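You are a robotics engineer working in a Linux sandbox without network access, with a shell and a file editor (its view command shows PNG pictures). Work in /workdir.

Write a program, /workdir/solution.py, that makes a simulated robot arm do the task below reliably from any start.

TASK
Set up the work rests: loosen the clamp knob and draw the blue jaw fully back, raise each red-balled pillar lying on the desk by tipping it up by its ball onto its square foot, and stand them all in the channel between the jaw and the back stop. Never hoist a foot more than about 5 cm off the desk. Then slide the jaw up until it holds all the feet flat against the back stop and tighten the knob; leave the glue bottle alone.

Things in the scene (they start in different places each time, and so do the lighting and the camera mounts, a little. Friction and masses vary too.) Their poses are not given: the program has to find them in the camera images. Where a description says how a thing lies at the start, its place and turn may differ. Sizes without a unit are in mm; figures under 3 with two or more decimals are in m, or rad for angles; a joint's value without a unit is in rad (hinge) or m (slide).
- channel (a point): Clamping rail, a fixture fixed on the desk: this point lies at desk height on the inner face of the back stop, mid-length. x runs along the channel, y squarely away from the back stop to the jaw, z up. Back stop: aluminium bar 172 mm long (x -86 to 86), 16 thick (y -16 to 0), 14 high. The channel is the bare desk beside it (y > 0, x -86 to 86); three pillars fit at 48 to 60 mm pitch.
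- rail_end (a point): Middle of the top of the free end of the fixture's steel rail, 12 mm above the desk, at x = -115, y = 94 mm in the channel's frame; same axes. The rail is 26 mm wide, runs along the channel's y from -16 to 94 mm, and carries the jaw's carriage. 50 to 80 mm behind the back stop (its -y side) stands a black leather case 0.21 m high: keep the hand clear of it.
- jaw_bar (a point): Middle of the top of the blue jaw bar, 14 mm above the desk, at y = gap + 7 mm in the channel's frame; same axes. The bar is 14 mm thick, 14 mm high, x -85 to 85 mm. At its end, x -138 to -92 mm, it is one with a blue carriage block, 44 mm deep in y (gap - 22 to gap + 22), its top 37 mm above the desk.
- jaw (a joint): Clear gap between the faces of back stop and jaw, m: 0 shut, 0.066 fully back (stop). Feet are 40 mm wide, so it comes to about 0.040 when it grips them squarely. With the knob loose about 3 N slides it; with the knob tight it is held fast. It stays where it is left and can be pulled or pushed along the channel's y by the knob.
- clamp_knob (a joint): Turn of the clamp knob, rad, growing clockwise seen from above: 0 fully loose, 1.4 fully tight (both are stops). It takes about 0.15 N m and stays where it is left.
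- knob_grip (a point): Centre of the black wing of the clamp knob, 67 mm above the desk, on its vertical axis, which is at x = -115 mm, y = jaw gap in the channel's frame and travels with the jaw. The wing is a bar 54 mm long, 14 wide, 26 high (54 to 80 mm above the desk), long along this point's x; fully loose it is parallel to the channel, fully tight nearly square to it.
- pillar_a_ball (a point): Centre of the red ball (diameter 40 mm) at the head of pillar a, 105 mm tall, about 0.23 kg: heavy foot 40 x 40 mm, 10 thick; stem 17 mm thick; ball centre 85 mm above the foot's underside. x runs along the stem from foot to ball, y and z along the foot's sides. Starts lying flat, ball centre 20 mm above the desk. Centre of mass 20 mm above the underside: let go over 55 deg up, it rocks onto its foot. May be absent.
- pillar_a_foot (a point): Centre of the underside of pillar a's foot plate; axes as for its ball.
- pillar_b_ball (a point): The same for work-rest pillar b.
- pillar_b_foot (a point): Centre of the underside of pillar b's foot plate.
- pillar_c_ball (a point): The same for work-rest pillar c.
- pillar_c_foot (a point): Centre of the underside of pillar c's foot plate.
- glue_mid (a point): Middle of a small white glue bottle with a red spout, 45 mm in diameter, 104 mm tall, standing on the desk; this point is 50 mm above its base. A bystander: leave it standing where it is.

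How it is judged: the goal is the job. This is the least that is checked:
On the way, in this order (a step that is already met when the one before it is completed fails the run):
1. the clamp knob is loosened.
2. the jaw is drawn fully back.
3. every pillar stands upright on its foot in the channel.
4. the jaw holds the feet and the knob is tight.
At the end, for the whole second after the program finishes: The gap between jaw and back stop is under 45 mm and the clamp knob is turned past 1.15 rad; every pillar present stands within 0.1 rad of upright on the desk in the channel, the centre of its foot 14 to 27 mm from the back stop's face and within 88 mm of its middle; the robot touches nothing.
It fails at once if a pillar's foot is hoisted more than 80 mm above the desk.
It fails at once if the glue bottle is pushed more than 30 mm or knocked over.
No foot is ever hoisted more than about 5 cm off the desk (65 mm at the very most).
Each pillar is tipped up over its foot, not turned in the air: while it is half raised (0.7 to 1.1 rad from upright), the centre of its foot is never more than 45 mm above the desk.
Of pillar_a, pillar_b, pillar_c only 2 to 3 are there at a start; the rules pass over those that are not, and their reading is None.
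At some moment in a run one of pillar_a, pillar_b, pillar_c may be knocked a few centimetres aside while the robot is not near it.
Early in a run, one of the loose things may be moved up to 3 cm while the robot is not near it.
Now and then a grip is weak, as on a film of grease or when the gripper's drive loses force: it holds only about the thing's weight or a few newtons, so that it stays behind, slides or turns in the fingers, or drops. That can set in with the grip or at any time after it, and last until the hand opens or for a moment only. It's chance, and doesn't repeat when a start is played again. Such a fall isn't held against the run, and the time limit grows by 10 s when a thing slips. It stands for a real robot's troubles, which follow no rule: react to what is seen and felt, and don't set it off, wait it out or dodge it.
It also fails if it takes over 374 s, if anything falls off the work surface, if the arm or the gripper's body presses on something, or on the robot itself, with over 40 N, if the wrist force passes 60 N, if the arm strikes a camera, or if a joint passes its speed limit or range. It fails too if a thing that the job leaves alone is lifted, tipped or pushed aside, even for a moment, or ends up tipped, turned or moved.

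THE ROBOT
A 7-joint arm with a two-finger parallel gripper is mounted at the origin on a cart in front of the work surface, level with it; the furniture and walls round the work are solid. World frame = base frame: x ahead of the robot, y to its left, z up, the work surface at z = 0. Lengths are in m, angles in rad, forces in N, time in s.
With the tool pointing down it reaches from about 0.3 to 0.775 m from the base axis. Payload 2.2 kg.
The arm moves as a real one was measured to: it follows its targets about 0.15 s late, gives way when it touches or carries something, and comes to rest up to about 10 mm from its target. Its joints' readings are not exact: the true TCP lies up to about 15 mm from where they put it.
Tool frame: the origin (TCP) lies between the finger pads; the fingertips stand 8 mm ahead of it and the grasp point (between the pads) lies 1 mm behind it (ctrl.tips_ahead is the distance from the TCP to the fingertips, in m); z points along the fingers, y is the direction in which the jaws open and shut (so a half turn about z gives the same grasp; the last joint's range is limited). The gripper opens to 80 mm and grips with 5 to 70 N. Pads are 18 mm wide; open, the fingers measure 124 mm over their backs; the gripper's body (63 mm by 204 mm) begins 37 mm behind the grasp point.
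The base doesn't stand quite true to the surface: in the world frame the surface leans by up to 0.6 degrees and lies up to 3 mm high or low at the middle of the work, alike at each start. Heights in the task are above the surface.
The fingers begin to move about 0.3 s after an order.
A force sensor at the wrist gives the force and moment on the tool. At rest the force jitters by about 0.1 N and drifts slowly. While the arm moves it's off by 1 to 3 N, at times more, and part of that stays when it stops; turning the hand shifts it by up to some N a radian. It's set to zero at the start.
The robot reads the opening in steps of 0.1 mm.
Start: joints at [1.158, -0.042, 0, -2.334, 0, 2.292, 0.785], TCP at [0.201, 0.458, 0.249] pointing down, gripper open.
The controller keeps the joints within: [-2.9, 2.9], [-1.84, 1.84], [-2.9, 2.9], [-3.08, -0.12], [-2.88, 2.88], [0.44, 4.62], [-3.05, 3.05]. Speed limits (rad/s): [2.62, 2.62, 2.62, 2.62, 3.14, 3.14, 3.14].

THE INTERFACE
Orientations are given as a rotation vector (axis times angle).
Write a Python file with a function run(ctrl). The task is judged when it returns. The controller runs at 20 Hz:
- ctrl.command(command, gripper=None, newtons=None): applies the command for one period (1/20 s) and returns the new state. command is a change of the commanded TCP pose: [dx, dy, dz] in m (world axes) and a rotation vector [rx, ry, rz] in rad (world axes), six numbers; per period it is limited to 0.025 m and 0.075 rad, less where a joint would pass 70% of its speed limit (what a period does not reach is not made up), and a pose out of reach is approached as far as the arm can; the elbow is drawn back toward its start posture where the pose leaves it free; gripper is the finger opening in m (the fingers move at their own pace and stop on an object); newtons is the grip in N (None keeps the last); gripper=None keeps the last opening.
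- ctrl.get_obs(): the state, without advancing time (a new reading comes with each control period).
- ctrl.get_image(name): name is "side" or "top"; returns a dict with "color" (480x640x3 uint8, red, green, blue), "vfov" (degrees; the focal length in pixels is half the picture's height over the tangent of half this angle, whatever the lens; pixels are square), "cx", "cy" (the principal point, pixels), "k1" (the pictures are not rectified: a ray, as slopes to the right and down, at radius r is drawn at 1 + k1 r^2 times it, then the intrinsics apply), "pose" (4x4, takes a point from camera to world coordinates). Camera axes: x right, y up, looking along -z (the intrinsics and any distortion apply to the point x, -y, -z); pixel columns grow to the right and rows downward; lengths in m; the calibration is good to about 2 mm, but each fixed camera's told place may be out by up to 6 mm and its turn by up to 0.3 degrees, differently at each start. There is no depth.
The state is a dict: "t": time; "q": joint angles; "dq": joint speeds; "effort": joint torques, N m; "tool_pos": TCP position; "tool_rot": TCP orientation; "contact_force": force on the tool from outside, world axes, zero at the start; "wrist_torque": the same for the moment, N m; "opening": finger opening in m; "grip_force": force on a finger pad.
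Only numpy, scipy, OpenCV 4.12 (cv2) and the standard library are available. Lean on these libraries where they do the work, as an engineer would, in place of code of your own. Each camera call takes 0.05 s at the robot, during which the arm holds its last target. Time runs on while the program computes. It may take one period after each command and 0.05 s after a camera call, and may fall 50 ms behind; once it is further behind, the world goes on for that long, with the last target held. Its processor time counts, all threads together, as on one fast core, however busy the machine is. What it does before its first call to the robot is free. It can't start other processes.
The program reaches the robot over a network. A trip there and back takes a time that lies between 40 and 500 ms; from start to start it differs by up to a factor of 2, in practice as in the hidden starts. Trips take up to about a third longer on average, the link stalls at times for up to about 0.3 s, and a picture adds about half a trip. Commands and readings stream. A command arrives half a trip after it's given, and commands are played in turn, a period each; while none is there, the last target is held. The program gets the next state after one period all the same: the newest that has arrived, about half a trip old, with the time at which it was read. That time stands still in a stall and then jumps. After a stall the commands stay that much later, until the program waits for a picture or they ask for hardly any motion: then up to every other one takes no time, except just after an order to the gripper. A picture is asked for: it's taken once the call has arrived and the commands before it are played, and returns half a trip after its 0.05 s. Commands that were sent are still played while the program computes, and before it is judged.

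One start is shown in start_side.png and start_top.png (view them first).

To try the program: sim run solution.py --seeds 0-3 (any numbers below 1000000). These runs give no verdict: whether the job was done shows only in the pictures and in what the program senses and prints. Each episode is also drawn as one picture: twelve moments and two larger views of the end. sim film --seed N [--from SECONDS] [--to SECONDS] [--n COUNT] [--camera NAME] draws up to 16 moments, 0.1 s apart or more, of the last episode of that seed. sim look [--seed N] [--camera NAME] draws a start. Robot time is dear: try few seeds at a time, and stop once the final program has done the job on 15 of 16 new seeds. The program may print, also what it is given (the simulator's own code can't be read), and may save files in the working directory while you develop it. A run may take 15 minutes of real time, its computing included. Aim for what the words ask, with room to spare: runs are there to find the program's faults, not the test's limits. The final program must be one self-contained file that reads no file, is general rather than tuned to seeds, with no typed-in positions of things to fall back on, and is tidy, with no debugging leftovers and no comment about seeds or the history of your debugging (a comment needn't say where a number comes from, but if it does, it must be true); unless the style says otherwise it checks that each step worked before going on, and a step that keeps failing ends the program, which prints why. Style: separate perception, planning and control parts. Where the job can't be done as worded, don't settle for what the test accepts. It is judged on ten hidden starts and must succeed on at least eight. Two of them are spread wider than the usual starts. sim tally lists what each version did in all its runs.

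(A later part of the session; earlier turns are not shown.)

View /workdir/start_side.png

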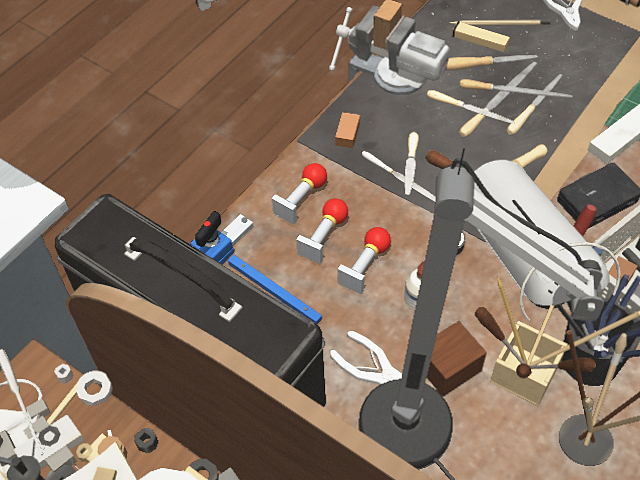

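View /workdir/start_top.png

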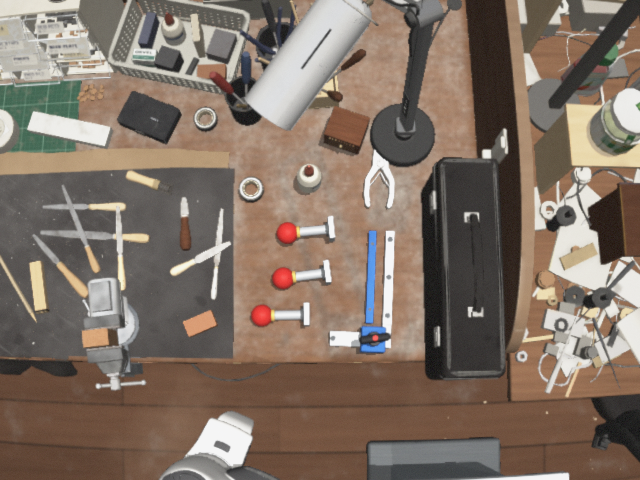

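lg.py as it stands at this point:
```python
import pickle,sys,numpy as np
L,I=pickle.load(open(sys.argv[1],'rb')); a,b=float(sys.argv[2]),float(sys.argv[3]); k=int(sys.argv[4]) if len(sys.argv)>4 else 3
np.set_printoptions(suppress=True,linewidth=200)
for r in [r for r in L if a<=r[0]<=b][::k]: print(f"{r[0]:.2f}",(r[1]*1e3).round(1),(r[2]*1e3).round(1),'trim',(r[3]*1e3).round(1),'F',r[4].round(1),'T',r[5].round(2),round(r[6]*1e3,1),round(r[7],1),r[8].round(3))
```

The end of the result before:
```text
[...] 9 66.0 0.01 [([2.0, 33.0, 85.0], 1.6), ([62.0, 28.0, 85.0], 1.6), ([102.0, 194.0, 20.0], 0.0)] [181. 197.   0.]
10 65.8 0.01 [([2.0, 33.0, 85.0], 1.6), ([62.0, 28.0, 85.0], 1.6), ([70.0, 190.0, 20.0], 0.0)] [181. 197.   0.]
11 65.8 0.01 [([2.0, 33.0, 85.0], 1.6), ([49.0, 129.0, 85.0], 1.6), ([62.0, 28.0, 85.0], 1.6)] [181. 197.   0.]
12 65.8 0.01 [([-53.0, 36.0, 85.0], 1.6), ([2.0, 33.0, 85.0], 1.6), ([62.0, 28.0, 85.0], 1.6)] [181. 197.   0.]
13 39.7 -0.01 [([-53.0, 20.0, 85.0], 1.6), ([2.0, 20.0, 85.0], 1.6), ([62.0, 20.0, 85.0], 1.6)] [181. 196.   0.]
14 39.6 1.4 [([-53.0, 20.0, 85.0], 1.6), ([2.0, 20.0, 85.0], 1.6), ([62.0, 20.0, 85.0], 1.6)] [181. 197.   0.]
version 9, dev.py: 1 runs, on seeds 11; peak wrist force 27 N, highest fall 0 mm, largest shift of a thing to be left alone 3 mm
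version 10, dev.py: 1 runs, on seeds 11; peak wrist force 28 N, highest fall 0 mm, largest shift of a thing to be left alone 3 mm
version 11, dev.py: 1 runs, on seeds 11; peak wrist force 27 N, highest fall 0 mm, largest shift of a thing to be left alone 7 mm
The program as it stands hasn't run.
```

```bash
cd /workdir; f=$(ls -t data/r_*.pkl | head -1); python3 lg.py $f 145 158 5 | cut -c1-135; python3 - <<E
import pickle,cv2,numpy as np
I=pickle.load(open('$f','rb'))[1]
cv2.imwrite('m.png',np.hstack([cv2.resize(I[k]['top']['color'][150:260,240:360,::-1],None,fx=5,fy=5,interpolation=cv2.INTER_CUBIC) for k in (8,9)]))
E
```

View /workdir/m.png

```text
145.07 [667.1 298.7  90.4] [626.5 279.  128.8] trim [0. 0. 0.] F [-0.3 -0.5 -0.1] T [-0.29  0.61 -0.01] 32.0 0.0 [-0.02   0.02  -0.018]
145.30 [676.6 303.   80. ] [636.2 283.2 116.6] trim [0. 0. 0.] F [ 0.5 -0.9 -2.2] T [-0.34  0.6  -0.  ] 32.0 0.0 [-0.014  0.025 -0.014]
145.56 [676.6 303.   80. ] [655.1 293.4  92.9] trim [0. 0. 0.] F [-0.2 -0.7 -1. ] T [-0.34  0.57 -0.  ] 32.0 0.0 [-0.003  0.027 -0.011]
145.81 [676.6 303.   80. ] [668.7 299.9  79.7] trim [ 0.8  0.3 -0.1] F [ 0.6 -0.1 -1.1] T [-0.34  0.57 -0.  ] 32.0 0.0 [ 0.003  0.02  -
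146.03 [676.6 303.   80. ] [671.4 301.4  80.4] trim [3.3 1.2 0. ] F [ 0.2 -0.8 -0.8] T [-0.35  0.58 -0.01] 32.0 0.0 [ 0.004  0.017 -0.0
146.31 [676.6 303.   80. ] [671.8 301.4  80.3] trim [ 5.3  1.8 -0.1] F [-0.2 -0.7 -1.1] T [-0.37  0.61 -0.  ] 32.0 0.0 [ 0.003  0.017 -
146.56 [676.6 303.   80. ] [673.4 301.8  81.5] trim [ 6.9  2.4 -0.4] F [ 0.2 -0.6 -0.9] T [-0.34  0.59 -0.  ] 32.0 0.0 [ 0.     0.013 -
146.81 [676.6 303.   80. ] [675.  302.2  81.1] trim [ 8.   2.8 -1. ] F [ 0.1 -0.6 -1. ] T [-0.33  0.59 -0.01] 32.0 0.0 [-0.003  0.009 -
147.06 [676.6 303.   72. ] [676.5 302.7  80.6] trim [ 8.4  3.  -1.2] F [-0.1 -0.1 -0. ] T [-0.35  0.6  -0.02] 32.0 0.0 [-0.006  0.007  
147.32 [676.6 303.   62. ] [677.4 303.   79.7] trim [ 8.3  3.  -1.2] F [0.  0.1 0.1] T [-0.34  0.59 -0.01] 32.0 0.0 [-0.008  0.006  0.0
147.49 [676.6 303.   52. ] [676.9 302.8  75.2] trim [ 8.2  3.1 -1.2] F [-0.  -0.1  0.6] T [-0.34  0.59 -0.  ] 32.0 0.0 [-0.009  0.008  
147.82 [676.6 303.   44. ] [676.6 302.8  60.7] trim [ 8.2  3.1 -1.2] F [0.5 0.3 0.3] T [-0.35  0.61 -0.01] 32.0 0.0 [-0.006  0.006  0.0
148.06 [676.6 303.   34. ] [676.6 303.   51.7] trim [ 8.2  3.2 -1.2] F [ 0.5  0.1 -0.3] T [-0.34  0.6  -0.  ] 32.0 0.0 [-0.004  0.005  
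148.30 [676.6 303.   35. ] [676.6 303.   44.2] trim [ 8.1  3.1 -1.2] F [-0.5  0.4  0.7] T [-0.34  0.61 -0.01] 32.0 0.0 [-0.002  0.004  
148.56 [676.6 303.   35. ] [676.7 303.2  34.2] trim [ 8.1  3.1 -1.2] F [-2.2 -1.   5.6] T [-0.21  0.5   0.04] 32.0 3.3 [0.001 0.001 0.0
148.81 [676.6 303.   35. ] [679.  304.3  35.1] trim [ 7.8  3.  -1.1] F [-0.5 -0.5  1.8] T [-0.36  0.66 -0.  ] 32.0 0.7 [ 0.006 -0.008  
149.07 [676.6 303.   35. ] [679.  304.3  35.1] trim [ 6.9  2.5 -1.1] F [-0.8 -0.4  1.4] T [-0.37  0.67  0.  ] 32.0 0.7 [ 0.006 -0.008  
149.30 [676.6 303.   35. ] [679.1 304.3  35. ] trim [ 5.9  1.9 -1.1] F [-0.8 -0.6  1.4] T [-0.36  0.68  0.01] 32.0 0.8 [ 0.006 -0.008  
149.56 [676.6 303.   35. ] [679.  304.3  35. ] trim [ 4.9  1.4 -1.1] F [-0.8 -0.6  1.9] T [-0.35  0.65  0.  ] 32.0 1.0 [ 0.005 -0.008  
149.81 [676.6 303.   35. ] [679.  304.3  34.9] trim [ 4.1  1.  -1.1] F [-0.9 -0.5  2.2] T [-0.33  0.65  0.02] 32.0 1.2 [ 0.004 -0.008  
150.06 [676.6 303.   35. ] [679.  304.3  34.8] trim [ 3.1  0.5 -1.1] F [-1.  -0.5  2.4] T [-0.32  0.62  0.01] 32.0 1.3 [ 0.004 -0.008  
150.29 [676.6 303.   35. ] [679.  304.3  34.8] trim [ 2.1 -0.  -1. ] F [-1.  -0.5  2.6] T [-0.3   0.62  0.01] 32.0 1.4 [ 0.004 -0.008 -
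150.57 [676.6 303.   35. ] [679.  304.3  34.8] trim [ 1.1 -0.6 -0.9] F [-1.1 -0.5  2.7] T [-0.29  0.61  0.02] 32.0 1.5 [ 0.003 -0.008 -
150.80 [676.6 303.   35. ] [679.1 304.3  34.8] trim [ 0.5 -0.9 -0.9] F [ 0.2 -0.2  0.1] T [-0.28  0.61  0.03] 32.0 1.5 [ 0.003 -0.008 -
151.05 [676.6 303.   35. ] [679.  304.3  34.7] trim [ 0.5 -0.9 -0.9] F [0.3 0.1 0.2] T [-0.24  0.53  0.03] 32.0 1.6 [ 0.004 -0.008 -0. 
151.32 [676.6 303.   35. ] [679.  304.2  34.7] trim [ 0.5 -0.9 -0.9] F [0.6 0.2 0.4] T [-0.22  0.51  0.02] 32.0 1.6 [ 0.004 -0.008 -0. 
151.57 [676.6 303.   35. ] [678.3 305.3  34.5] trim [ 0.5 -0.9 -0.9] F [ 1.5  0.4 -1.3] T [-0.41  0.44 -0.07] 16.3 0.5 [ 0.004 -0.007  
151.82 [676.6 303.   35. ] [678.8 303.3  34. ] trim [ 0.5 -0.9 -0.9] F [ 1.6  0.4 -0.1] T [-0.33  0.31 -0.04] 9.9 20.1 [ 0.001 -0.008  
152.06 [673.9 300.9  35. ] [678.8 303.3  34. ] trim [0. 0. 4.] F [1.5 0.1 0.1] T [-0.34  0.34 -0.04] 9.9 20.1 [ 0.001 -0.008  0.   ]
152.31 [665.3 294.   35. ] [678.8 303.3  34.1] trim [0. 0. 4.] F [ 1.5  0.1 -0.1] T [-0.37  0.33 -0.06] 9.9 20.1 [ 0.001 -0.008  0.   ]
152.57 [654.7 285.5  35. ] [678.  303.4  34.1] trim [0. 0. 4.] F [ 2.3  1.3 -1.8] T [-0.26  0.34 -0.01] 9.9 20.1 [ 0.001 -0.006  0.001]
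152.80 [646.1 278.6  35. ] [671.6 299.1  34.1] trim [0. 0. 4.] F [ 2.7  1.2 -2.5] T [-0.19  0.28  0.03] 9.9 20.1 [-0.005  0.001  0.001]
152.97 [643.4 276.5  35. ] [664.3 293.7  33.9] trim [0. 0. 4.] F [ 2.5  1.6 -0.6] T [-0.17  0.26  0.03] 9.9 20.1 [-0.008  0.001  0.001]
153.18 [643.4 276.5  35. ] [655.4 287.1  33.8] trim [0. 0. 4.] F [ 1.4  1.4 -2.1] T [-0.19  0.3   0.03] 9.9 20.1 [-0.01   0.001  0.   ]
153.56 [643.4 276.5  35. ] [646.2 280.2  33.9] trim [-0.6 -0.7  4. ] F [ 2.1  0.5 -2.7] T [-0.29  0.41  0.  ] 9.9 20.1 [-0.013  0.004  
153.78 [643.4 276.5  35. ] [645.9 279.9  33.9] trim [-1.6 -2.   4. ] F [ 2.1  1.2 -2.5] T [-0.21  0.42  0.04] 9.9 20.1 [-0.013  0.005  
153.84 [643.4 276.5  35. ] [645.9 279.9  33.9] trim [-2.  -2.6  4. ] F [ 1.9  1.2 -2.5] T [-0.21  0.42  0.04] 9.9 20.1 [-0.013  0.005  
154.31 [643.4 276.5  33.5] [644.7 277.6  33.7] trim [-2.6 -3.4  4. ] F [ 1.9  1.2 -2.1] T [-0.16  0.47  0.06] 9.9 20.1 [-0.012  0.    -
154.57 [643.4 276.5  29.8] [644.2 276.2  33.6] trim [-2.9 -3.4  4. ] F [ 1.7  1.  -2.1] T [-0.19  0.47  0.05] 9.9 20.1 [-0.011 -0.001 -
154.81 [643.4 276.5  26. ] [643.7 275.5  33.3] trim [-3.  -3.3  4. ] F [ 2.3  0.9 -0.7] T [-0.1   0.28  0.05] 9.9 20.1 [-0.007 -0.003 -
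155.05 [643.4 276.5  22.2] [643.4 275.3  33.2] trim [-3.1 -3.   4. ] F [2.7 1.4 0.5] T [-0.08  0.07  0.03] 9.9 20.1 [-0.004 -0.005 -0.0
155.31 [643.4 276.5  18.5] [643.1 275.1  33.1] trim [-3.  -2.7  4. ] F [3.3 1.3 1.8] T [-0.04 -0.13  0.01] 9.9 20.1 [-0.001 -0.006 -0. 
155.57 [643.1 275.1  33.1] [642.9 275.   33. ] trim [0. 0. 0.] F [3.4 1.1 3.4] T [ 0.01 -0.34 -0.02] 9.9 20.1 [ 0.001 -0.     0.   ]
155.81 [643.1 275.1  33.1] [643.2 275.   33.3] trim [0. 0. 0.] F [0.9 1.  0. ] T [-0.23  0.54  0.07] 9.9 20.1 [ 0.003 -0.001 -0.001]
156.06 [643.1 275.1  33.1] [643.2 275.   33.3] trim [0. 0. 0.] F [ 1.1  0.6 -0. ] T [-0.23  0.4   0.04] 9.9 20.1 [ 0.004 -0.001 -0.003]
156.31 [643.1 275.1  33.1] [643.1 274.8  33.2] trim [0. 0. 0.] F [ 1.5  0.2 -2.6] T [-0.39  0.62 -0.03] 24.7 0.1 [ 0.005  0.    -0.005]
156.57 [643.1 275.1  41.1] [643.1 274.8  33.2] trim [0. 0. 0.] F [ 1.4  0.3 -2.6] T [-0.38  0.63 -0.02] 31.9 0.1 [ 0.005  0.    -0.005]
156.81 [643.1 275.1  77.3] [643.3 274.9  33.5] trim [0. 0. 0.] F [ 1.5  0.2 -2.7] T [-0.38  0.67 -0.01] 32.0 0.0 [ 0.005 -0.    -0.005]
157.02 [643.1 275.1 116.4] [649.8 277.3  52.3] trim [0. 0. 0.] F [ 1.   1.3 -3.1] T [-0.37  0.66 -0.01] 32.0 0.0 [ 0.012 -0.02  -0.005]
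157.28 [642.9 275.2 130.1] [654.6 278.7 100.2] trim [0. 0. 0.] F [ 2.8  1.4 -2.7] T [-0.33  0.61 -0.  ] 32.0 0.0 [ 0.011 -0.026 -0.004]
157.57 [634.8 278.5 132.2] [650.1 276.8 128.5] trim [0. 0. 0.] F [ 1.7  0.7 -1.7] T [-0.35  0.6  -0.01] 32.0 0.0 [-0.003 -0.025  0.038]
157.80 [616.7 285.9 137.1] [644.1 278.7 126. ] trim [0. 0. 0.] F [ 1.9  0.4 -2.5] T [-0.38  0.63 -0.  ] 32.0 0.0 [-0.021 -0.032  0.131]
157.97 [589.9 296.9 144.2] [636.5 284.5 126.3] trim [0. 0. 0.] F [ 2.5  0.2 -2.7] T [-0.35  0.61 -0.01] 32.0 0.0 [-0.039 -0.05   0.241]
```

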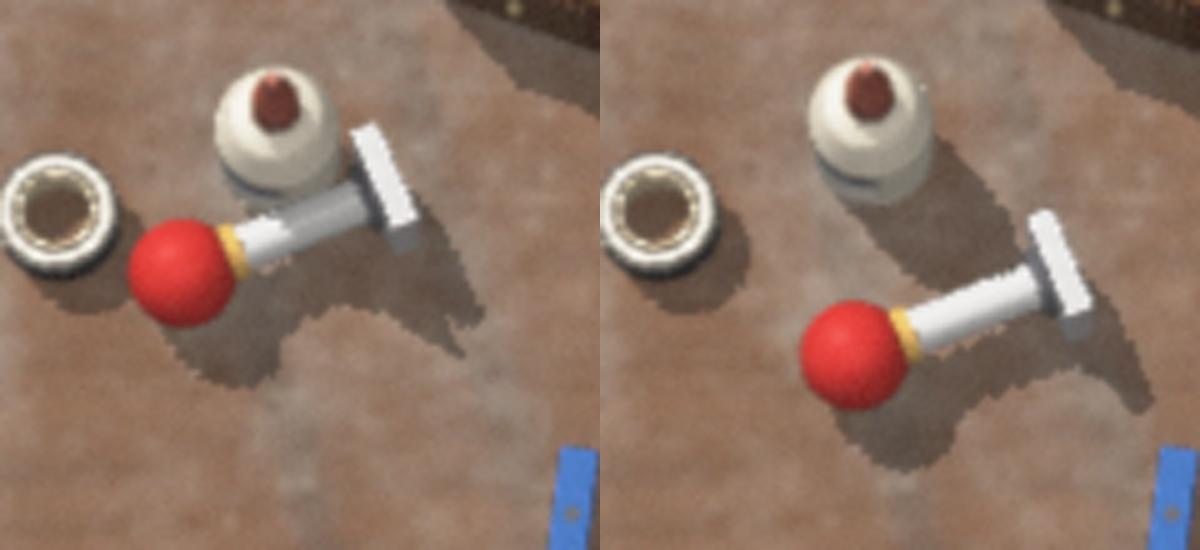

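```bash
cd /workdir && wc -l p_*.py solution.py && cat p_plan.py
```

```bash
cd /workdir && cat p_head.py p_ctrl.py p_job.py
```

```text
   212 p_ctrl.py
   124 p_head.py
   241 p_job.py
   292 p_perc.py
   335 p_plan.py
  1204 solution.py
  2408 total
# ------------------------------------------------------------------------------------------
# Planning
# ------------------------------------------------------------------------------------------
# Slots in the channel, x: y. They leave the fingers room at the knob and, being staggered, between the balls.
SLOTS = {0.064: 0.030, 0.006: 0.033, -0.052: 0.036}
CARRY_LIFT = 0.025                  # foot above the desk while it is carried over the jaw
TRAVEL_Z = 0.145                    # fingertips clear of standing pillars
BALL_OPENING, FOOT_OPENING = 0.062, 0.032
RELEASE_OPENING = 0.058             # between the balls in the channel
DRAG_ELEVATION = 0.45               # the foot is drawn to its place while the stem rises this far
PIVOT_ELEVATION = 0.95              # the ball pivots in the fingers up to here, then the hand turns too
CARRY_ELEVATION = 1.1               # a pillar leaning less than this is carried, not tipped
# The hand's lean away from the foot when tipping starts and when it ends, and what that choice costs.
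TIPPING_LEANS = ((0.6, 0, 0), (0.3, -0.3, 0.3), (0, -0.5, 0.7), (0.3, 0.3, 1), (-0.35, -0.6, 1.2), (-0.6, -0.6, 1.5))
SHOULDER = 0.333 * UP
FINGERTIPS = grid([-0.009, 0.009], [-0.010, 0.010], [0.008])    # corners, fingers shut, tool frame


def hand(yaw, lean):
    """Tool orientation: the fingers shut along `yaw`; the wrist leans to the left of that."""
    down = np.array([[0, 1, 0], [1, 0, 0], [0, 0, -1.0]])
    return about_z(yaw) @ Rotation.from_rotvec([-lean, 0, 0]).as_matrix() @ down


def tip_reach(rotation, direction):
    """How far the shut fingertips stand out from the TCP in a direction."""
    return np.max(FINGERTIPS @ rotation.T @ direction)


def wrist_joint(tcp, rotation):
    """About where the arm's sixth joint is at this tool pose, and its axis."""
    approach = rotation[:, 2]
    span = tcp - 0.21 * approach - SHOULDER
    outward = span - (span @ approach) * approach
    outward /= np.linalg.norm(outward)
    return SHOULDER + span - 0.088 * outward, np.cross(outward, approach)


def reach_cost(hold):
    """Grows as the elbow straightens; it is straight with the wrist 0.72 from the shoulder."""
    excess = np.linalg.norm(wrist_joint(hold.tcp, hold.rotation)[0] - SHOULDER) - 0.665
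    return np.inf if excess > 0.025 else (max(excess, 0) / 0.02) ** 2


@functools.cache
def hand_points(opening):
    """Points on the fingers, the gripper's body and the last link, in the tool frame."""
    fingers = [[x, side * (opening / 2 + y), z]
               for z, thick in ((0.008, 0.010), (-0.001, 0.013), (-0.012, 0.017), (-0.025, 0.022))
               for x in (-0.010, 0, 0.010) for y in (0, thick) for side in (-1, 1)]
    across, along = np.linspace(-0.0315, 0.0315, 5), np.linspace(-0.102, 0.102, 13)
    body = np.vstack([grid(across, along, [-0.038]), grid(across[[0, -1]], along[::2], [-0.07, -0.105]),
                      grid(across[1:-1], along[[0, -1]], [-0.06, -0.085])])
    wrist = [0.055 * heading(a) - z * UP for a in np.arange(8) * np.pi / 4 for z in (0.14, 0.2, 0.26)]
    return np.vstack([fingers, body, wrist])


# Points on the sides and underside of the wrist joint's housing, and on a pillar along its axes.
HOUSING = np.array([0.06 * v / np.linalg.norm(v) for v in grid(*[[-1, 0, 1]] * 2, [-1, 0]) if v.any()])
PILLAR_POINTS = np.vstack([grid([0, FOOT_THICK], *[np.linspace(-FOOT_HALF, FOOT_HALF, 4)] * 2),
                           grid([0.03, 0.05], [-0.007, 0.007], [-0.007, 0.007]),
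                           [STEM, 0, 0] + BALL_R * np.vstack([np.eye(3), -np.eye(3)])])


class Obstacles:
    """The scene as rounded boxes, each with the clearance wanted from it and its importance."""
    HARD = 10.0

    def __init__(self, scene):
        fixture, gap, boxes = scene.fixture, scene.fixture.gap, []

        def add(centre, axes, half, radius=0.0, margin=0.008, weight=1.0):
            boxes.append((centre, axes, half, radius, margin, weight))

        def add_fixed(low, high, **options):
            low, high = np.array(low), np.array(high)
            add(fixture.world((low + high) / 2), about_z(fixture.yaw), (high - low) / 2, **options)

        add_fixed([-0.135, -0.016, -0.05], [0.086, 0, BAR_TOP])
        add_fixed([-0.085, gap, -0.05], [0.085, gap + JAW_THICK, BAR_TOP])
        add_fixed([-0.128, -0.016, -0.05], [-0.102, 0.094, 0.012])
        add_fixed([-0.138, gap - 0.022, -0.05], [-0.092, gap + 0.022, 0.037])
        add(fixture.knob_axis(0.06), about_z(fixture.yaw - fixture.knob), [WING_HALF_LENGTH, WING_HALF_WIDTH, 0.02])
        add_fixed([-0.3, -0.3, -0.05], [0.3, scene.case_y, CASE_TOP], margin=0.015, weight=self.HARD)
        add(scene.bottle, np.eye(3), [0, 0, 0.058], radius=0.023, margin=0.022, weight=self.HARD)
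        add(scene.bottle, np.eye(3), [0, 0, 0.094], radius=0.011, margin=0.022, weight=self.HARD)
        for pillar in scene.pillars:
            add(pillar.ball, np.eye(3), [0, 0, 0], radius=BALL_R)
            add(pillar.points([0.04, 0, 0]), pillar.axes, [0.03, 0, 0], radius=0.009)
            add(pillar.points([FOOT_THICK / 2, 0, 0]), pillar.axes, [FOOT_THICK / 2, FOOT_HALF, FOOT_HALF])
        self.blocked = scene.blocked
        self.centre, self.axes, self.half, self.radius, self.margin, self.weight = map(np.array, zip(*boxes))

    def clearances(self, points):
        """Least distance of the points from each obstacle."""
        excess = np.abs((points[None] - self.centre[:, None]) @ self.axes) - self.half[:, None]
        x, y, z = np.moveaxis(excess, -1, 0)
        outside = np.sqrt(np.maximum(x, 0) ** 2 + np.maximum(y, 0) ** 2 + np.maximum(z, 0) ** 2)
        return (outside + np.minimum(np.maximum(np.maximum(x, y), z), 0)).min(1) - self.radius

    def cost(self, points):
        """0 with all the clearance wanted, about 1 per grazed obstacle, infinite at case or bottle."""
        clearances = self.clearances(points)
        if np.any(clearances[self.weight == self.HARD] < 0.003):
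            return np.inf
        return float(self.weight @ np.maximum(1 - clearances / self.margin, 0) ** 2)


@dataclass
class Hold:
    """A pillar held by its ball, or else by a corner of its foot, with the hand's yaw and lean.
    A rigid hold also tilts with the pillar."""
    pillar: Pillar
    yaw: float
    lean: float
    rigid: bool = False
    by_foot: bool = False

    @property
    def rotation(self):
        tilt = self.rigid * (np.pi / 2 - self.pillar.elevation) * heading(self.pillar.azimuth + np.pi / 2)
        return turned(hand(self.yaw, self.lean), tilt)

    @property
    def tcp(self):
        if self.by_foot:
            near_side = np.sign(self.lean) * heading(self.yaw + np.pi / 2)
            return self.pillar.points([FOOT_THICK / 2, 0, 0]) + 0.017 * near_side + 0.015 * UP
        return self.pillar.ball + 0.001 * self.rotation[:, 2]

    @property
    def width(self):
        return FOOT_THICK if self.by_foot else 2 * BALL_R

    @property
    def opening(self):
        return FOOT_OPENING if self.by_foot else BALL_OPENING

    def hand_points(self, opening):
        """World points on the hand and on the housing of the wrist joint behind it."""
        tcp, rotation = self.tcp, self.rotation
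        joint, axis = wrist_joint(tcp, rotation)
        return np.vstack([tcp + hand_points(opening) @ rotation.T, joint + HOUSING, joint + 0.07 * axis + HOUSING])

    def blend(self, other, share):
        def mix(a, b):
            return a + share * (b - a)
        first, last = self.pillar, other.pillar
        pillar = Pillar.on_edge(mix(first.edge, last.edge), mix(first.azimuth, last.azimuth),
                                mix(first.elevation, last.elevation))
        return replace(self, pillar=pillar, yaw=mix(self.yaw, other.yaw), lean=mix(self.lean, other.lean))


def access_cost(obstacles, hold):
    """Cost of the open hand at a hold and on its way down to it or up from it."""
    tried = sum(np.linalg.norm(hold.tcp - other.tcp) < 0.008 and abs(hold.yaw - other.yaw) < 0.4
                for other in obstacles.blocked)
    points = hold.hand_points(hold.opening)
    crowding = max(obstacles.cost(points + lift * UP) for lift in (-0.003, 0.025, 0.05))
    return crowding + reach_cost(hold) + 15 * tried


def path_cost(obstacles, holds, bound=np.inf):
    """Cost of moving hand and pillar through these holds; gives up once it passes `bound`."""
    total = 0.0
    for start, end in zip(holds, holds[1:]):
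        travel = max(np.linalg.norm(end.pillar.foot - start.pillar.foot), np.linalg.norm(end.tcp - start.tcp),
                     0.1 * abs(end.yaw - start.yaw))
        count = int(travel / 0.015) + 1
        for i in range(1, count + 1):
            hold = start.blend(end, i / count)
            points = np.vstack([hold.hand_points(hold.width), hold.pillar.points(PILLAR_POINTS)])
            total += 0.5 * (obstacles.cost(points) + reach_cost(hold))
            if total >= bound:
                return np.inf
    return total


def cheapest(obstacles, options, let_go=True):
    """The cheapest of (base cost, holds) options, as (cost, holds). The cost of the path is added,
    and with `let_go` that of opening the hand at its end."""
    best = (np.inf, None)
    for cost, holds in sorted(options, key=lambda option: option[0])[:150]:
        if cost >= best[0]:
            break
        if let_go:
            cost += 2 * access_cost(obstacles, holds[-1])
        if cost < best[0]:
            cost += path_cost(obstacles, holds, best[0] - cost)
        if cost < best[0]:
            best = (cost, holds)
    return best


def tipping_yaw(fixture, pillar):
    """The hand's yaw at which the ball can pivot, and the sign of a lean away from the foot."""
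    yaw = fixture.yaw + wrap(pillar.azimuth - np.pi / 2 - fixture.yaw, np.pi)
    return yaw, np.sign(np.cos(pillar.azimuth - np.pi / 2 - yaw))


def front_limit(fixture):
    """The rail is near the desk's front edge: nothing is put down nearer to the robot than this."""
    return fixture.world([KNOB_X, 0, 0])[0] + 0.01


def standing_sites(fixture, obstacles, pillar, square_turn):
    """Where a lying pillar could be stood up, best first, as (cost, standing pillar, turn)."""
    in_place = Pillar.on_edge(pillar.edge, pillar.azimuth, np.pi / 2)
    x, y, _ = fixture.local(pillar.edge)
    if y < fixture.gap + JAW_THICK / 2 and abs(x) < 0.1:       # fenced in by the bars
        return [(0.0, in_place, 0.0)]
    sites = []
    places = fixture.world(grid(np.arange(-0.12, 0.05, 0.015), np.arange(0.13, 0.22, 0.015), [STEM]))
    for place, turn in itertools.product(places[places[:, 0] > front_limit(fixture)], (0.0, square_turn)):
        standing = Pillar(place, pillar.azimuth + turn, np.pi / 2)
        x, y, _ = fixture.local(place)
        way_out = Pillar(fixture.world([max(x, -0.06), (y + GAP_OPEN) / 2, STEM + CARRY_LIFT]), fixture.yaw, np.pi / 2)
        with_room = standing.points(PILLAR_POINTS * [1, 1.4, 1.4])
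        crowding = obstacles.cost(np.vstack([with_room, way_out.points(PILLAR_POINTS)]))
        effort = 6 * np.linalg.norm(standing.edge - pillar.edge) + 0.3 * abs(turn) + 8 * max(-0.06 - x, 0)
        sites.append((crowding + effort, standing, turn))
    return sorted(sites, key=lambda site: site[0])[:60]


def plan_raise(scene, pillar):
    """Holds that draw a lying pillar to a clear place and tip it up there over its foot's edge."""
    fixture, obstacles = scene.fixture, Obstacles(scene.without(pillar))
    yaw, side = tipping_yaw(fixture, pillar)
    sites = standing_sites(fixture, obstacles, pillar, wrap(fixture.yaw - yaw, np.pi))
    elevations = max(DRAG_ELEVATION, pillar.elevation), max(PIVOT_ELEVATION, pillar.elevation)
    options = []
    for lean, end_lean, preference in TIPPING_LEANS:
        first = Hold(pillar, yaw, side * lean)
        at_grip = preference + 2 * access_cost(obstacles, first)
        for cost, standing, turn in sites if np.isfinite(at_grip) else []:
            tipping = [Hold(Pillar.on_edge(standing.edge, standing.azimuth, e), yaw + turn, first.lean)
                       for e in elevations]
            options.append((at_grip + cost, [first, *tipping, Hold(standing, yaw + turn, side * end_lean)]))
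    return cheapest(obstacles, options)


def plan_drag(scene, pillar):
    """Holds that drag a hemmed-in lying pillar to where it can be raised, with a skew grip on
    its ball or, from the side, on its foot."""
    fixture, obstacles = scene.fixture, Obstacles(scene.without(pillar))
    yaw, side = tipping_yaw(fixture, pillar)
    shifts = []
    for shift in grid(np.arange(-0.12, 0.07, 0.03), np.arange(-0.03, 0.07, 0.03), [0]) @ about_z(fixture.yaw).T:
        moved = replace(pillar, ball=pillar.ball + shift)
        room = min(access_cost(obstacles, Hold(moved, yaw, side * lean)) for lean in (0.6, 0.3))
        on_desk = shift[0] > -0.005 or min(moved.ball[0], moved.foot[0]) > front_limit(fixture)
        if on_desk and np.linalg.norm(shift) > 0.02:
            shifts.append((3 * room + 5 * np.linalg.norm(shift), shift))

    beyond_channel = fixture.local(pillar.ball)[0] > 0.115      # where the far finger may meet clutter
    grips = [(0.3 * abs(skew) + 0.5 * (side * lean < 0) + 2 * beyond_channel, Hold(pillar, yaw + skew, lean), 0.08)
             for skew, lean in itertools.product((0.35, -0.35, 0.65, -0.65), (0.6, 0.3, 0, -0.3, -0.6))]
    if pillar.elevation == 0:
        along_stem = 0.6 + wrap(pillar.azimuth - 0.6, np.pi)     # within the last joint's range
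        grips += [(0.8, Hold(pillar, along_stem, lean, by_foot=True), 0.0) for lean in (0.7, 0.5, -0.5, -0.7)]
    options = []
    for preference, first, elevation in grips:
        at_grip = preference + 2 * access_cost(obstacles, first)
        for cost, shift in shifts:
            moved = Pillar.on_edge(at_height(pillar.edge + shift, 0), pillar.azimuth, elevation)
            options.append((at_grip + cost, [first, replace(first, pillar=moved)]))
    return cheapest(obstacles, options)


def plan_carry(scene, pillar, slot):
    """Holds that lift a standing pillar just over the jaw and bring it, square and upright, above a slot."""
    fixture, obstacles = scene.fixture, Obstacles(scene.without(pillar))
    turn = wrap(fixture.yaw - pillar.azimuth, np.pi / 2)
    goal = fixture.world([slot, SLOTS[slot], 0])
    x, y, _ = fixture.local(pillar.ball)
    corners = (slot, y), (x, 0.1), (slot, 0.11), (x, SLOTS[slot]), (-0.04, 0.11)
    detours = [[]] + [[fixture.world([*corner, 0])] for corner in corners]

    options = []
    for end_yaw, lean in itertools.product((0, 0.35, -0.35, 0.6, -0.6, 0.74), (0.2, 0.45, 0.65)):
        def hold(place, z, share, elevation=np.pi / 2):
            held = Pillar(at_height(place, z), pillar.azimuth + share * turn, elevation)
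            return Hold(held, fixture.yaw + end_yaw - (1 - share) * turn, lean, rigid=True)
        first, z = hold(pillar.ball, pillar.ball[2], 0, pillar.elevation), STEM + CARRY_LIFT
        base = (2 * access_cost(obstacles, first) + 0.2 * abs(end_yaw) + 0.3 * lean
                + 2 * access_cost(obstacles, hold(goal, STEM, 1)))
        for detour in detours:
            lifted = hold(pillar.ball, z, 0, pillar.elevation)
            holds = [first, lifted, *[hold(p, z, 0.5) for p in detour], hold(goal, z, 1)]
            options.append((base + 0.1 * len(detour), holds))
    return cheapest(obstacles, options, let_go=False)


def is_seated(fixture, pillar):
    """Whether a pillar stands in the channel, square enough for the jaw to take it."""
    x, y, z = fixture.local(pillar.ball)
    square = abs(wrap(pillar.azimuth - fixture.yaw, np.pi / 2)) < 0.22 or fixture.gap < 0.044
    inside = min(SLOTS) - 0.009 < x < max(SLOTS) + 0.009 and 0.015 < y < fixture.gap - 0.015
    return pillar.upright and z < STEM + 0.005 and square and inside


def free_slots(scene):
    places = [scene.fixture.local(point) for p in scene.pillars for point in (p.ball, p.foot)]
    taken = [x for x, y, _ in places if y < GAP_OPEN + 0.005]
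    return [slot for slot in SLOTS if all(abs(slot - x) > 0.049 for x in taken)]


def plan_pillar_move(scene):
    """The next move of a pillar, as ("carry", "raise" or "drag", holds)."""
    fixture = scene.fixture
    loose = [p for p in scene.pillars if not is_seated(fixture, p)]
    seated = [p for p in scene.pillars if is_seated(fixture, p)]
    if len(free_slots(replace(scene, pillars=seated))) < len(loose):
        loose += [p for p in seated if min(abs(fixture.local(p.ball)[0] - slot) for slot in SLOTS) > 0.008]
    standing = [p for p in loose if p.elevation > CARRY_ELEVATION]
    lying = [p for p in loose if p.elevation <= CARRY_ELEVATION]

    def carries():
        for pillar in standing:
            in_channel = fixture.local(pillar.foot)[1] < GAP_OPEN + JAW_THICK / 2
            for slot in free_slots(scene.without(pillar))[:1]:
                cost, holds = plan_carry(scene, pillar, slot)
                yield cost - 4 * in_channel, holds

    # A later kind of move is only chosen if the earlier ones would be a tight squeeze.
    best = (np.inf, None, None)
    for kind, handicap, plans in (("carry", 0, carries()), ("raise", 5, (plan_raise(scene, p) for p in lying)),
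                                  ("drag", 7.5, (plan_drag(scene, p) for p in lying))):
        if best[0] > handicap:
            best = min([best, *((cost + handicap, kind, holds) for cost, holds in plans)], key=lambda move: move[0])
    if not np.isfinite(best[0]):
        raise StepError("no pillar can be moved with the hand clear of the case and the bottle")
    return best[1:]
```

```text
"""Stand the work-rest pillars in the clamping rail's channel and clamp them.

Parts: geometry, perception (camera models and model fits), planning (clearance checks and
choice of paths), control (arm primitives) and the job, which ties them together.
Lengths are in m and angles in rad. Everything is planned in the world as the top camera sees
it; the arm's offset from that world is found by touching the knob.
"""
import functools
import itertools
from dataclasses import dataclass, replace

import cv2
import numpy as np
from scipy import ndimage, optimize
from scipy.spatial.transform import Rotation

# ------------------------------------------------------------------------------------------
# Geometry
# ------------------------------------------------------------------------------------------
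UP = np.array([0.0, 0.0, 1.0])

BALL_R, STEM, FOOT_HALF, FOOT_THICK = 0.020, 0.085, 0.020, 0.010
BAR_TOP, JAW_THICK, GAP_OPEN = 0.014, 0.014, 0.066
KNOB_X, KNOB_TIGHT = -0.115, 1.4
WING_TOP, WING_HALF_LENGTH, WING_HALF_WIDTH = 0.080, 0.027, 0.007
CASE_Y, CASE_TOP = -0.050, 0.21


class JobError(Exception):
    """The job cannot go on."""


class StepError(Exception):
    """One attempt at a step went wrong; the step may be tried again."""


class Blocked(StepError):
    """The hand could not get to the pose it was sent to."""


def heading(angle):
    return np.array([np.cos(angle), np.sin(angle), 0.0])


def about_z(angle):
    return Rotation.from_rotvec(angle * UP).as_matrix()


def turn_between(start, end):
    return Rotation.from_matrix(end @ start.T).as_rotvec()


def turned(rotation, rotvec):
    return Rotation.from_rotvec(rotvec).as_matrix() @ rotation


def wrap(angle, period=2 * np.pi):
    return (angle + period / 2) % period - period / 2


def at_height(point, z):
    return np.array([point[0], point[1], z])


def grid(*axes):
    return np.stack(np.meshgrid(*axes, indexing="ij"), -1).reshape(-1, len(axes))


@dataclass
class Fixture:
    """The channel's frame, the jaw's gap and the knob's turn."""
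    origin: np.ndarray
    yaw: float
    gap: float = 0.0
    knob: float = 0.0

    def world(self, local):
        return self.origin + np.asarray(local) @ about_z(self.yaw).T

    def local(self, point):
        return (np.asarray(point) - self.origin) @ about_z(self.yaw)

    def knob_axis(self, z):
        return self.world([KNOB_X, self.gap, z])


@dataclass
class Pillar:
    """A pillar whose stem, from foot to ball, has this azimuth and elevation."""
    ball: np.ndarray
    azimuth: float
    elevation: float

    @classmethod
    def on_edge(cls, edge, azimuth, elevation):
        """The pillar resting on the edge of its foot, the middle of which is at `edge`."""
        pillar = cls(np.zeros(3), azimuth, elevation)
        pillar.ball = edge - pillar.edge
        return pillar

    @property
    def axes(self):
        """Columns: along the stem, along the foot's level edge, and the foot's other side."""
        stem = np.cos(self.elevation) * heading(self.azimuth) + np.sin(self.elevation) * UP
        level = heading(self.azimuth + np.pi / 2)
        return np.column_stack([stem, level, np.cross(stem, level)])

    @property
    def foot(self):
        return self.ball - STEM * self.axes[:, 0]

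    @property
    def edge(self):
        return self.foot - FOOT_HALF * self.axes[:, 2]

    @property
    def upright(self):
        return self.elevation > 1.45

    def points(self, local):
        """World points from points given along `axes` from the middle of the foot's underside."""
        return self.foot + np.asarray(local) @ self.axes.T


# ------------------------------------------------------------------------------------------
# Control
# ------------------------------------------------------------------------------------------
PERIOD = 0.05
LAG_STEPS = 9           # periods between an order and the reading that shows it
FORCE_LIMIT = 35.0


class Arm:
    """Motion and touch primitives. The arm is soft and has friction, so a slowly integrated
    trim is added to the goal pose; `offset` is the arm's reading minus the true place."""

    def __init__(self, ctrl):
        self.ctrl = ctrl
        self.obs = ctrl.get_obs()
        self.offset = np.zeros(3)
        self.goal, self.goal_rotation = self.position, self.rotation
        self.home = self.position, self.rotation
        self.sent, self.sent_rotation = self.position, self.rotation
        self.trim, self.turn_trim = np.zeros(3), np.zeros(3)
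        self.force_zero = np.zeros(3)
        self.gripping = False       # whether the fingers were last told to grip
        self.held_width = self.opening_before_grip = 0.0
        self.fresh = False

    @property
    def position(self):
        return self.obs["tool_pos"] - self.offset

    @property
    def rotation(self):
        return Rotation.from_rotvec(self.obs["tool_rot"]).as_matrix()

    @property
    def force(self):
        return self.obs["contact_force"] - self.force_zero

    @property
    def opening(self):
        return self.obs["opening"]

    def tick(self, gripper=None, newtons=None, guarded=True):
        """Sends one period's command and checks the force and the grip."""
        target = self.goal + self.offset + self.trim
        rotation = turned(self.goal_rotation, self.turn_trim)
        shift, turn = target - self.sent, turn_between(self.sent_rotation, rotation)
        shift *= min(1, 0.02 / (np.linalg.norm(shift) + 1e-12))
        turn *= min(1, 0.06 / (np.linalg.norm(turn) + 1e-12))
        before = self.obs["t"]
        self.obs = self.ctrl.command(np.r_[shift, turn], gripper, newtons)
        self.sent, self.sent_rotation = self.sent + shift, turned(self.sent_rotation, turn)
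        self.fresh = self.obs["t"] > before
        if guarded and np.linalg.norm(self.force) > FORCE_LIMIT:
            raise StepError("the hand ran into something")
        if guarded and self.opening < self.held_width - 0.004:
            raise StepError("the thing slipped from the fingers")

    def wait(self, seconds, **options):
        for _ in range(round(seconds / PERIOD)):
            self.tick(**options)

    def correct(self, skip=None, gain=1.6):
        """Integrates the pose error into the trim, except along the direction `skip`."""
        error, turn_error = self.goal - self.position, turn_between(self.rotation, self.goal_rotation)
        if skip is not None:
            error -= skip * (error @ skip)
        if self.fresh:
            self.trim = np.clip(self.trim + gain * PERIOD * error, -0.02, 0.02)
            self.turn_trim = np.clip(self.turn_trim + gain * PERIOD * turn_error, -0.08, 0.08)
        return np.linalg.norm(error), np.linalg.norm(turn_error)

    def settle(self, tolerance=0.0015, timeout=2.0, skip=None):
        """Lets the arm arrive, then trims it onto the goal."""
        self.wait(LAG_STEPS * PERIOD)
        for _ in range(round(timeout / PERIOD)):
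            error, turn_error = self.correct(skip)
            if error < tolerance and turn_error < 15 * tolerance:
                break
            self.tick()

    def follow(self, pose_at, seconds, guarded=True):
        """Moves the goal smoothly along pose_at(share), share running from 0 to 1."""
        steps = max(int(np.ceil(seconds / PERIOD)), 1)
        for i in range(1, steps + 1):
            share = i / steps
            self.goal, self.goal_rotation = pose_at(share * share * (3 - 2 * share))
            self.tick(guarded=guarded)

    def move(self, position, rotation=None, speed=0.22, guarded=True):
        start, start_rotation = self.goal, self.goal_rotation
        turn = turn_between(start_rotation, start_rotation if rotation is None else rotation)
        seconds = 0.2 + max(np.linalg.norm(position - start) / speed, np.linalg.norm(turn) / 0.7)
        self.follow(lambda s: (start + s * (position - start), turned(start_rotation, s * turn)), seconds, guarded)

    def advance(self, direction, distance, newtons, speed=0.02):
        """Moves straight on until the hand has gone `distance` or is resisted with `newtons`.
        Returns whether it was resisted."""
        start, order = self.position, 0.0
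        while (self.position - start) @ direction < distance - 0.3 * speed:
            if -self.force @ direction > newtons:
                return True
            if order > distance + 0.04:
                raise StepError("the arm does not follow")
            if self.fresh:
                self.goal = self.goal + speed * PERIOD * direction
                order += speed * PERIOD
            self.correct(skip=direction, gain=1.0)
            self.tick()
        return False

    def touch(self, direction, distance, what, newtons=4.0, speed=0.015):
        """Feels for a surface and returns where the TCP is when it rests on it."""
        self.zero_force()
        if not self.advance(direction, distance, newtons, speed):
            raise StepError(f"{what} was not felt where it was expected")
        self.wait(0.3)
        return self.position

    def relax(self, guarded=True):
        """Takes the strain off the arm by making the goal where it is."""
        self.goal, self.goal_rotation = self.position, self.rotation
        self.trim, self.turn_trim = np.zeros(3), np.zeros(3)
        self.tick(guarded=guarded)

    def zero_force(self):
        self.force_zero = self.obs["contact_force"].copy()

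    def shift_offset(self, change):
        self.offset = self.offset + change
        self.goal = self.goal - change

    def set_fingers(self, opening, newtons=None):
        self.gripping, self.held_width = newtons is not None, 0.0
        self.tick(opening, newtons, guarded=False)

    def await_opening(self, opening):
        for _ in range(round(3.0 / PERIOD)):
            if abs(self.opening - opening) < 0.002:
                return
            self.tick(guarded=False)

    def grip(self, width, newtons, what):
        """Shuts the fingers on something `width` wide; the hand yields along their line meanwhile."""
        self.zero_force()
        self.opening_before_grip = min(self.opening, 0.08)
        self.set_fingers(0.0, newtons)
        openings = []
        for _ in range(round(4.0 / PERIOD)):
            self.tick()
            if not self.fresh:
                continue
            line = self.rotation[:, 1]
            push = self.force @ line
            if abs(push) > 2:
                self.goal = self.goal + line * np.clip(push, -15, 15) * 0.00007
            openings.append(self.opening)
            moved = self.opening < self.opening_before_grip - 0.002
            at_rest = moved and len(openings) >= 5 and np.ptp(openings[-5:]) < 0.0003
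            if at_rest and (abs(push) < 2 or self.opening < width + 0.001):
                break
        if abs(self.opening - width) > 0.004:
            raise StepError(f"the fingers closed to {self.opening * 1000:.0f} mm on {what}")
        self.held_width = min(self.opening, width)

    def release(self, opening):
        """Lets go without the arm springing aside."""
        self.relax(guarded=False)
        self.wait(0.2, guarded=False)
        self.set_fingers(opening)
        self.wait(0.5, guarded=False)
        self.await_opening(opening)

    def rise(self, z):
        self.trim = np.zeros(3)
        self.move(at_height(self.goal, max(z, self.goal[2])), speed=0.15, guarded=False)

    def go_above(self, position, rotation, opening, height):
        """Brings the hand to rest `height` above a pose. Low hovers are entered from the robot's side."""
        self.set_fingers(opening)
        hover = position + height * UP
        if self.goal[2] > TRAVEL_Z and hover[2] < 0.09:
            outward = heading(np.arctan2(hover[1], hover[0]))
            self.move(at_height(hover - 0.05 * outward, 0.13), rotation)
            self.move(hover, speed=0.11)
        else:
            self.move(hover, rotation)
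        self.settle(0.002)
        if np.linalg.norm(self.goal - self.position) > 0.008:
            # The controller drops what it cannot reach, so its target is no longer the one sent.
            self.sent, self.sent_rotation = self.obs["tool_pos"], self.rotation
            raise Blocked("the arm did not get to its place")
        self.await_opening(opening)
        self.zero_force()

    def lower_to(self, position, what):
        if self.advance(-UP, self.position[2] - position[2], 6.0, speed=0.04):
            raise Blocked(f"the fingers landed on something above {what}")
        self.goal = position
        self.settle()
        if np.linalg.norm(self.goal - self.position) > 0.007:
            raise Blocked(f"the fingers did not get down to {what}")

    def park(self):
        """Clears both cameras' view of the work."""
        if self.goal[2] < self.home[0][2] - 0.02:
            self.rise(0.13)
            self.trim, self.turn_trim = np.zeros(3), np.zeros(3)
            self.move(*self.home, speed=0.24, guarded=False)
            self.wait(0.1, guarded=False)
            self.zero_force()


# ------------------------------------------------------------------------------------------
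# The job
# ------------------------------------------------------------------------------------------
KNOB_LOOSE_BELOW, KNOB_TIGHT_ABOVE = 0.2, 1.27
GAP_OPEN_ABOVE, GAP_HOLDING_BELOW = 0.062, 0.042
KNOB_GRIP_Z = 0.071
KNOB_LEAN = 0.42        # keeps the gripper's body off the case and the balls
TIME_LIMIT = 365.0
ATTEMPTS = {"feel": 3, "loosen": 5, "draw": 5, "drag": 5, "raise": 8, "carry": 9, "close": 4, "tighten": 4, "look": 4}


def feel_knob(arm, fixture):
    """Finds the arm's offset from the camera's world on the tight knob: across, down and along."""
    yaw = fixture.yaw - fixture.knob + np.pi / 2
    across, along = heading(yaw), heading(yaw + np.pi / 2)
    rotation = hand(yaw, 0.12)
    spot = fixture.knob_axis(0.065) + 0.006 * along

    arm.go_above(spot, rotation, 0.08, 0.05)
    arm.lower_to(spot, "the knob")
    arm.grip(2 * WING_HALF_WIDTH, 15, "the knob's wing")
    arm.wait(0.3)
    arm.shift_offset(across * ((arm.position - spot) @ across))
    arm.release(0.035)
    arm.rise(0.112)

    arm.go_above(spot, rotation, 0.0, 0.047)
    top = arm.touch(-UP, 0.05, "the top of the knob")[2] - tip_reach(rotation, -UP)
    arm.shift_offset((top - WING_TOP) * UP)
    arm.relax()
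    arm.rise(0.1)

    beyond = fixture.knob_axis(0.074) + (WING_HALF_LENGTH + 0.036) * along
    arm.move(at_height(beyond, 0.1), rotation)
    arm.move(beyond, speed=0.08)
    arm.settle(0.003)
    end = (arm.touch(-along, 0.055, "the end of the knob") - fixture.knob_axis(0)) @ along
    arm.shift_offset((end - tip_reach(rotation, -along) - WING_HALF_LENGTH) * along)
    arm.relax()
    arm.move(arm.goal + 0.008 * along)
    arm.rise(0.1)


def pusher_pose(fixture, rotation, wing_angle, radius, side):
    """TCP at which the shut fingertips' corner meets the wing `radius` out from the knob's axis.
    The wing points along `wing_angle` in the channel's frame; `side` is +1 on its anticlockwise side."""
    wing = fixture.yaw + wing_angle
    contact = fixture.knob_axis(0) + radius * heading(wing) + side * WING_HALF_WIDTH * heading(wing + np.pi / 2)
    line = rotation[:, 1]
    flank = np.cross(UP, line)
    return at_height(contact + tip_reach(rotation, -line) * line + tip_reach(rotation, -flank) * flank, KNOB_GRIP_Z)


def loosen_knob(arm, fixture):
    """Pushes the wing's outer end round with the shut fingertips. Turning it in a grip would
    swing the gripper's long body into the case."""
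    rotation = hand(fixture.yaw, 0.25)
    wing = np.pi - fixture.knob
    start = pusher_pose(fixture, rotation, wing, 0.017, -1) + 0.009 * heading(fixture.yaw + wing - np.pi / 2)
    arm.go_above(start, rotation, 0.0, 0.028)
    arm.lower_to(start, "the knob")
    if wing < 2.45:
        way = pusher_pose(fixture, rotation, 2.55, 0.021, -1) - start
        arm.advance(way / np.linalg.norm(way), np.linalg.norm(way), 22.0)
        arm.goal = start + way
        arm.trim += 0.008 * way / np.linalg.norm(way)
    backward = -heading(fixture.yaw + np.pi / 2)
    arm.advance(backward, fixture.local(arm.position)[1] - 0.005, 16.0, speed=0.014)
    arm.wait(0.3)
    arm.relax()
    arm.move(arm.goal - 0.006 * backward)


def slide_jaw(arm, fixture, gap, newtons):
    """Grips the loose wing by its ends and slides the jaw towards `gap` until it is resisted."""
    spot = fixture.knob_axis(KNOB_GRIP_Z)
    arm.go_above(spot, hand(fixture.yaw - max(fixture.knob, 0), KNOB_LEAN), 0.074, 0.035)
    arm.lower_to(spot, "the knob")
    arm.grip(2 * WING_HALF_LENGTH, 40, "the knob's ends")
    arm.move(arm.goal, hand(fixture.yaw, KNOB_LEAN))
    direction = np.sign(gap - fixture.gap) * heading(fixture.yaw + np.pi / 2)
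    stopped = arm.advance(direction, abs(gap - fixture.gap) + 0.012, newtons, speed=0.022)
    arm.wait(0.4)
    arm.release(0.068)
    if not stopped:
        raise StepError("the jaw met no stop")


def tighten_knob(arm, fixture):
    """Starts the wing with a push, which also keeps the jaw on the feet, then turns it home in a grip."""
    rotation = hand(fixture.yaw + 0.55, KNOB_LEAN)
    backward = -heading(fixture.yaw + np.pi / 2)
    if fixture.knob < 0.6:
        start = pusher_pose(fixture, rotation, -fixture.knob, 0.018, 1) - 0.009 * backward
        way = pusher_pose(fixture, rotation, -0.75, 0.018, 1) - start
        arm.go_above(start, rotation, 0.0, 0.03)
        arm.lower_to(start, "the knob")
        arm.advance(way / np.linalg.norm(way), np.linalg.norm(way), 22.0)
        arm.wait(0.4)
        arm.relax()
        arm.move(arm.goal - 0.004 * backward)
        arm.rise(0.104)
    spot = fixture.knob_axis(KNOB_GRIP_Z)
    yaw = min(0.55, np.pi / 2 - fixture.knob)
    arm.go_above(spot, hand(fixture.yaw + yaw, KNOB_LEAN), 0.058, 0.033)
    arm.lower_to(spot, "the knob")
    arm.grip(2 * WING_HALF_WIDTH, 40, "the knob's wing")
    arm.move(arm.goal + 0.008 * backward)
    arm.move(arm.goal, hand(fixture.yaw + np.pi / 2 - KNOB_TIGHT - 0.12, KNOB_LEAN))
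    arm.wait(0.8)
    arm.release(0.032)


def take_hold(arm, hold, newtons):
    what = "the foot" if hold.by_foot else "the ball"
    height = 0.045 if hold.tcp[2] < 0.045 else TRAVEL_Z - STEM
    arm.go_above(hold.tcp, hold.rotation, hold.opening, height)
    arm.lower_to(hold.tcp, what)
    arm.grip(hold.width, newtons, what)
    arm.trim = 0.004 * UP       # makes up for the load and the joints' friction


def move_held(arm, holds, speed):
    for start, end in zip(holds, holds[1:]):
        def pose_at(share):
            hold = start.blend(end, share)
            return hold.tcp, hold.rotation
        turn = np.linalg.norm(turn_between(start.rotation, end.rotation))
        arm.follow(pose_at, 0.2 + max(np.linalg.norm(end.tcp - start.tcp) / speed, turn / (5 * speed)))


def raise_pillar(arm, holds):
    """Takes a lying pillar lightly by its ball and tips it up with its foot's edge on the desk."""
    take_hold(arm, holds[0], 8)
    move_held(arm, holds, 0.045)
    arm.settle(0.003, 1.0, skip=UP)
    arm.advance(-UP, 0.012, 1.0, speed=0.012)
    arm.release(BALL_OPENING)


def drag_pillar(arm, holds):
    """Drags a lying pillar over the desk."""
    take_hold(arm, holds[0], 20)
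    move_held(arm, holds, 0.045)
    arm.settle(0.003, 1.0, skip=UP)
    arm.advance(-UP, 0.012, 2.0, speed=0.015)
    arm.release(holds[0].opening)


def carry_pillar(arm, holds):
    """Lifts a standing pillar just over the jaw and sets it down in its slot."""
    take_hold(arm, holds[0], 30)
    move_held(arm, holds[:2], 0.05)
    arm.wait(0.7)
    if arm.force[2] > -0.8:
        raise StepError("the pillar's weight is not felt")
    move_held(arm, holds[1:], 0.065)
    arm.settle()
    arm.touch(-UP, CARRY_LIFT + 0.014, "the desk", newtons=3.0, speed=0.018)
    arm.release(RELEASE_OPENING)


PILLAR_MOVES = {"raise": raise_pillar, "drag": drag_pillar, "carry": carry_pillar}


class Job:
    """Looks, does the step that the scene calls for, and looks again to see whether it worked."""

    def __init__(self, ctrl):
        self.arm, self.cameras = Arm(ctrl), Cameras(ctrl)
        self.offset_known = False
        self.blocked = ()

    def feel(self, fixture):
        feel_knob(self.arm, fixture)
        self.offset_known = True

    def move_pillar(self, kind, holds):
        try:
            PILLAR_MOVES[kind](self.arm, holds)
        except Blocked:
            self.blocked += (holds[0],)
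            raise

    def next_step(self, scene):
        """What to do in this scene, as (name, function); None once the job is done."""
        arm, fixture = self.arm, scene.fixture
        if not self.offset_known:
            return "feel", lambda: self.feel(fixture)
        all_seated = all(is_seated(fixture, pillar) for pillar in scene.pillars)
        if all_seated and fixture.gap < GAP_HOLDING_BELOW:
            if fixture.knob > KNOB_TIGHT_ABOVE:
                return None
            return "tighten", lambda: tighten_knob(arm, fixture)
        if not all_seated and fixture.gap > GAP_OPEN_ABOVE:
            kind, holds = plan_pillar_move(replace(scene, blocked=self.blocked))
            return kind, lambda: self.move_pillar(kind, holds)
        if fixture.knob > KNOB_LOOSE_BELOW:
            return "loosen", lambda: loosen_knob(arm, fixture)
        if all_seated:
            return "close", lambda: slide_jaw(arm, fixture, 2 * FOOT_HALF, 17.0)
        return "draw", lambda: slide_jaw(arm, fixture, GAP_OPEN, 13.0)

    def run(self):
        """Does the job and returns the scene as last seen."""
        arm, attempts, troubles = self.arm, dict.fromkeys(ATTEMPTS, 0), {}
        while True:
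            arm.park()
            try:
                scene = self.cameras.look()
                step = self.next_step(scene)
            except StepError as error:
                step, troubles["look"] = ("look", lambda: arm.wait(1.0, guarded=False)), error
            if step is None:
                return scene
            name, action = step
            attempts[name] += 1
            if attempts[name] > ATTEMPTS[name]:
                raise JobError(f"the step '{name}' keeps failing: {troubles.get(name, 'it does not have its effect')}")
            if arm.obs["t"] > TIME_LIMIT:
                raise JobError("time is up")
            print(f"{arm.obs['t']:5.1f} s: {name}")
            try:
                action()
            except StepError as error:
                troubles[name] = error
                print(f"{arm.obs['t']:5.1f} s: {name} failed: {error}")
                arm.relax(guarded=False)
                if arm.gripping:
                    arm.release(arm.opening_before_grip)


def run(ctrl):
    try:
        scene = Job(ctrl).run()
    except JobError as error:
        print(f"Stopped: {error}.")
        return
    fixture = scene.fixture
    feet = ", ".join("({:.0f}, {:.0f})".format(*1000 * fixture.local(p.foot)[:2]) for p in scene.pillars)
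    print(f"Done: gap {1000 * fixture.gap:.1f} mm, knob {fixture.knob:.2f} rad, feet at {feet} mm.")
```

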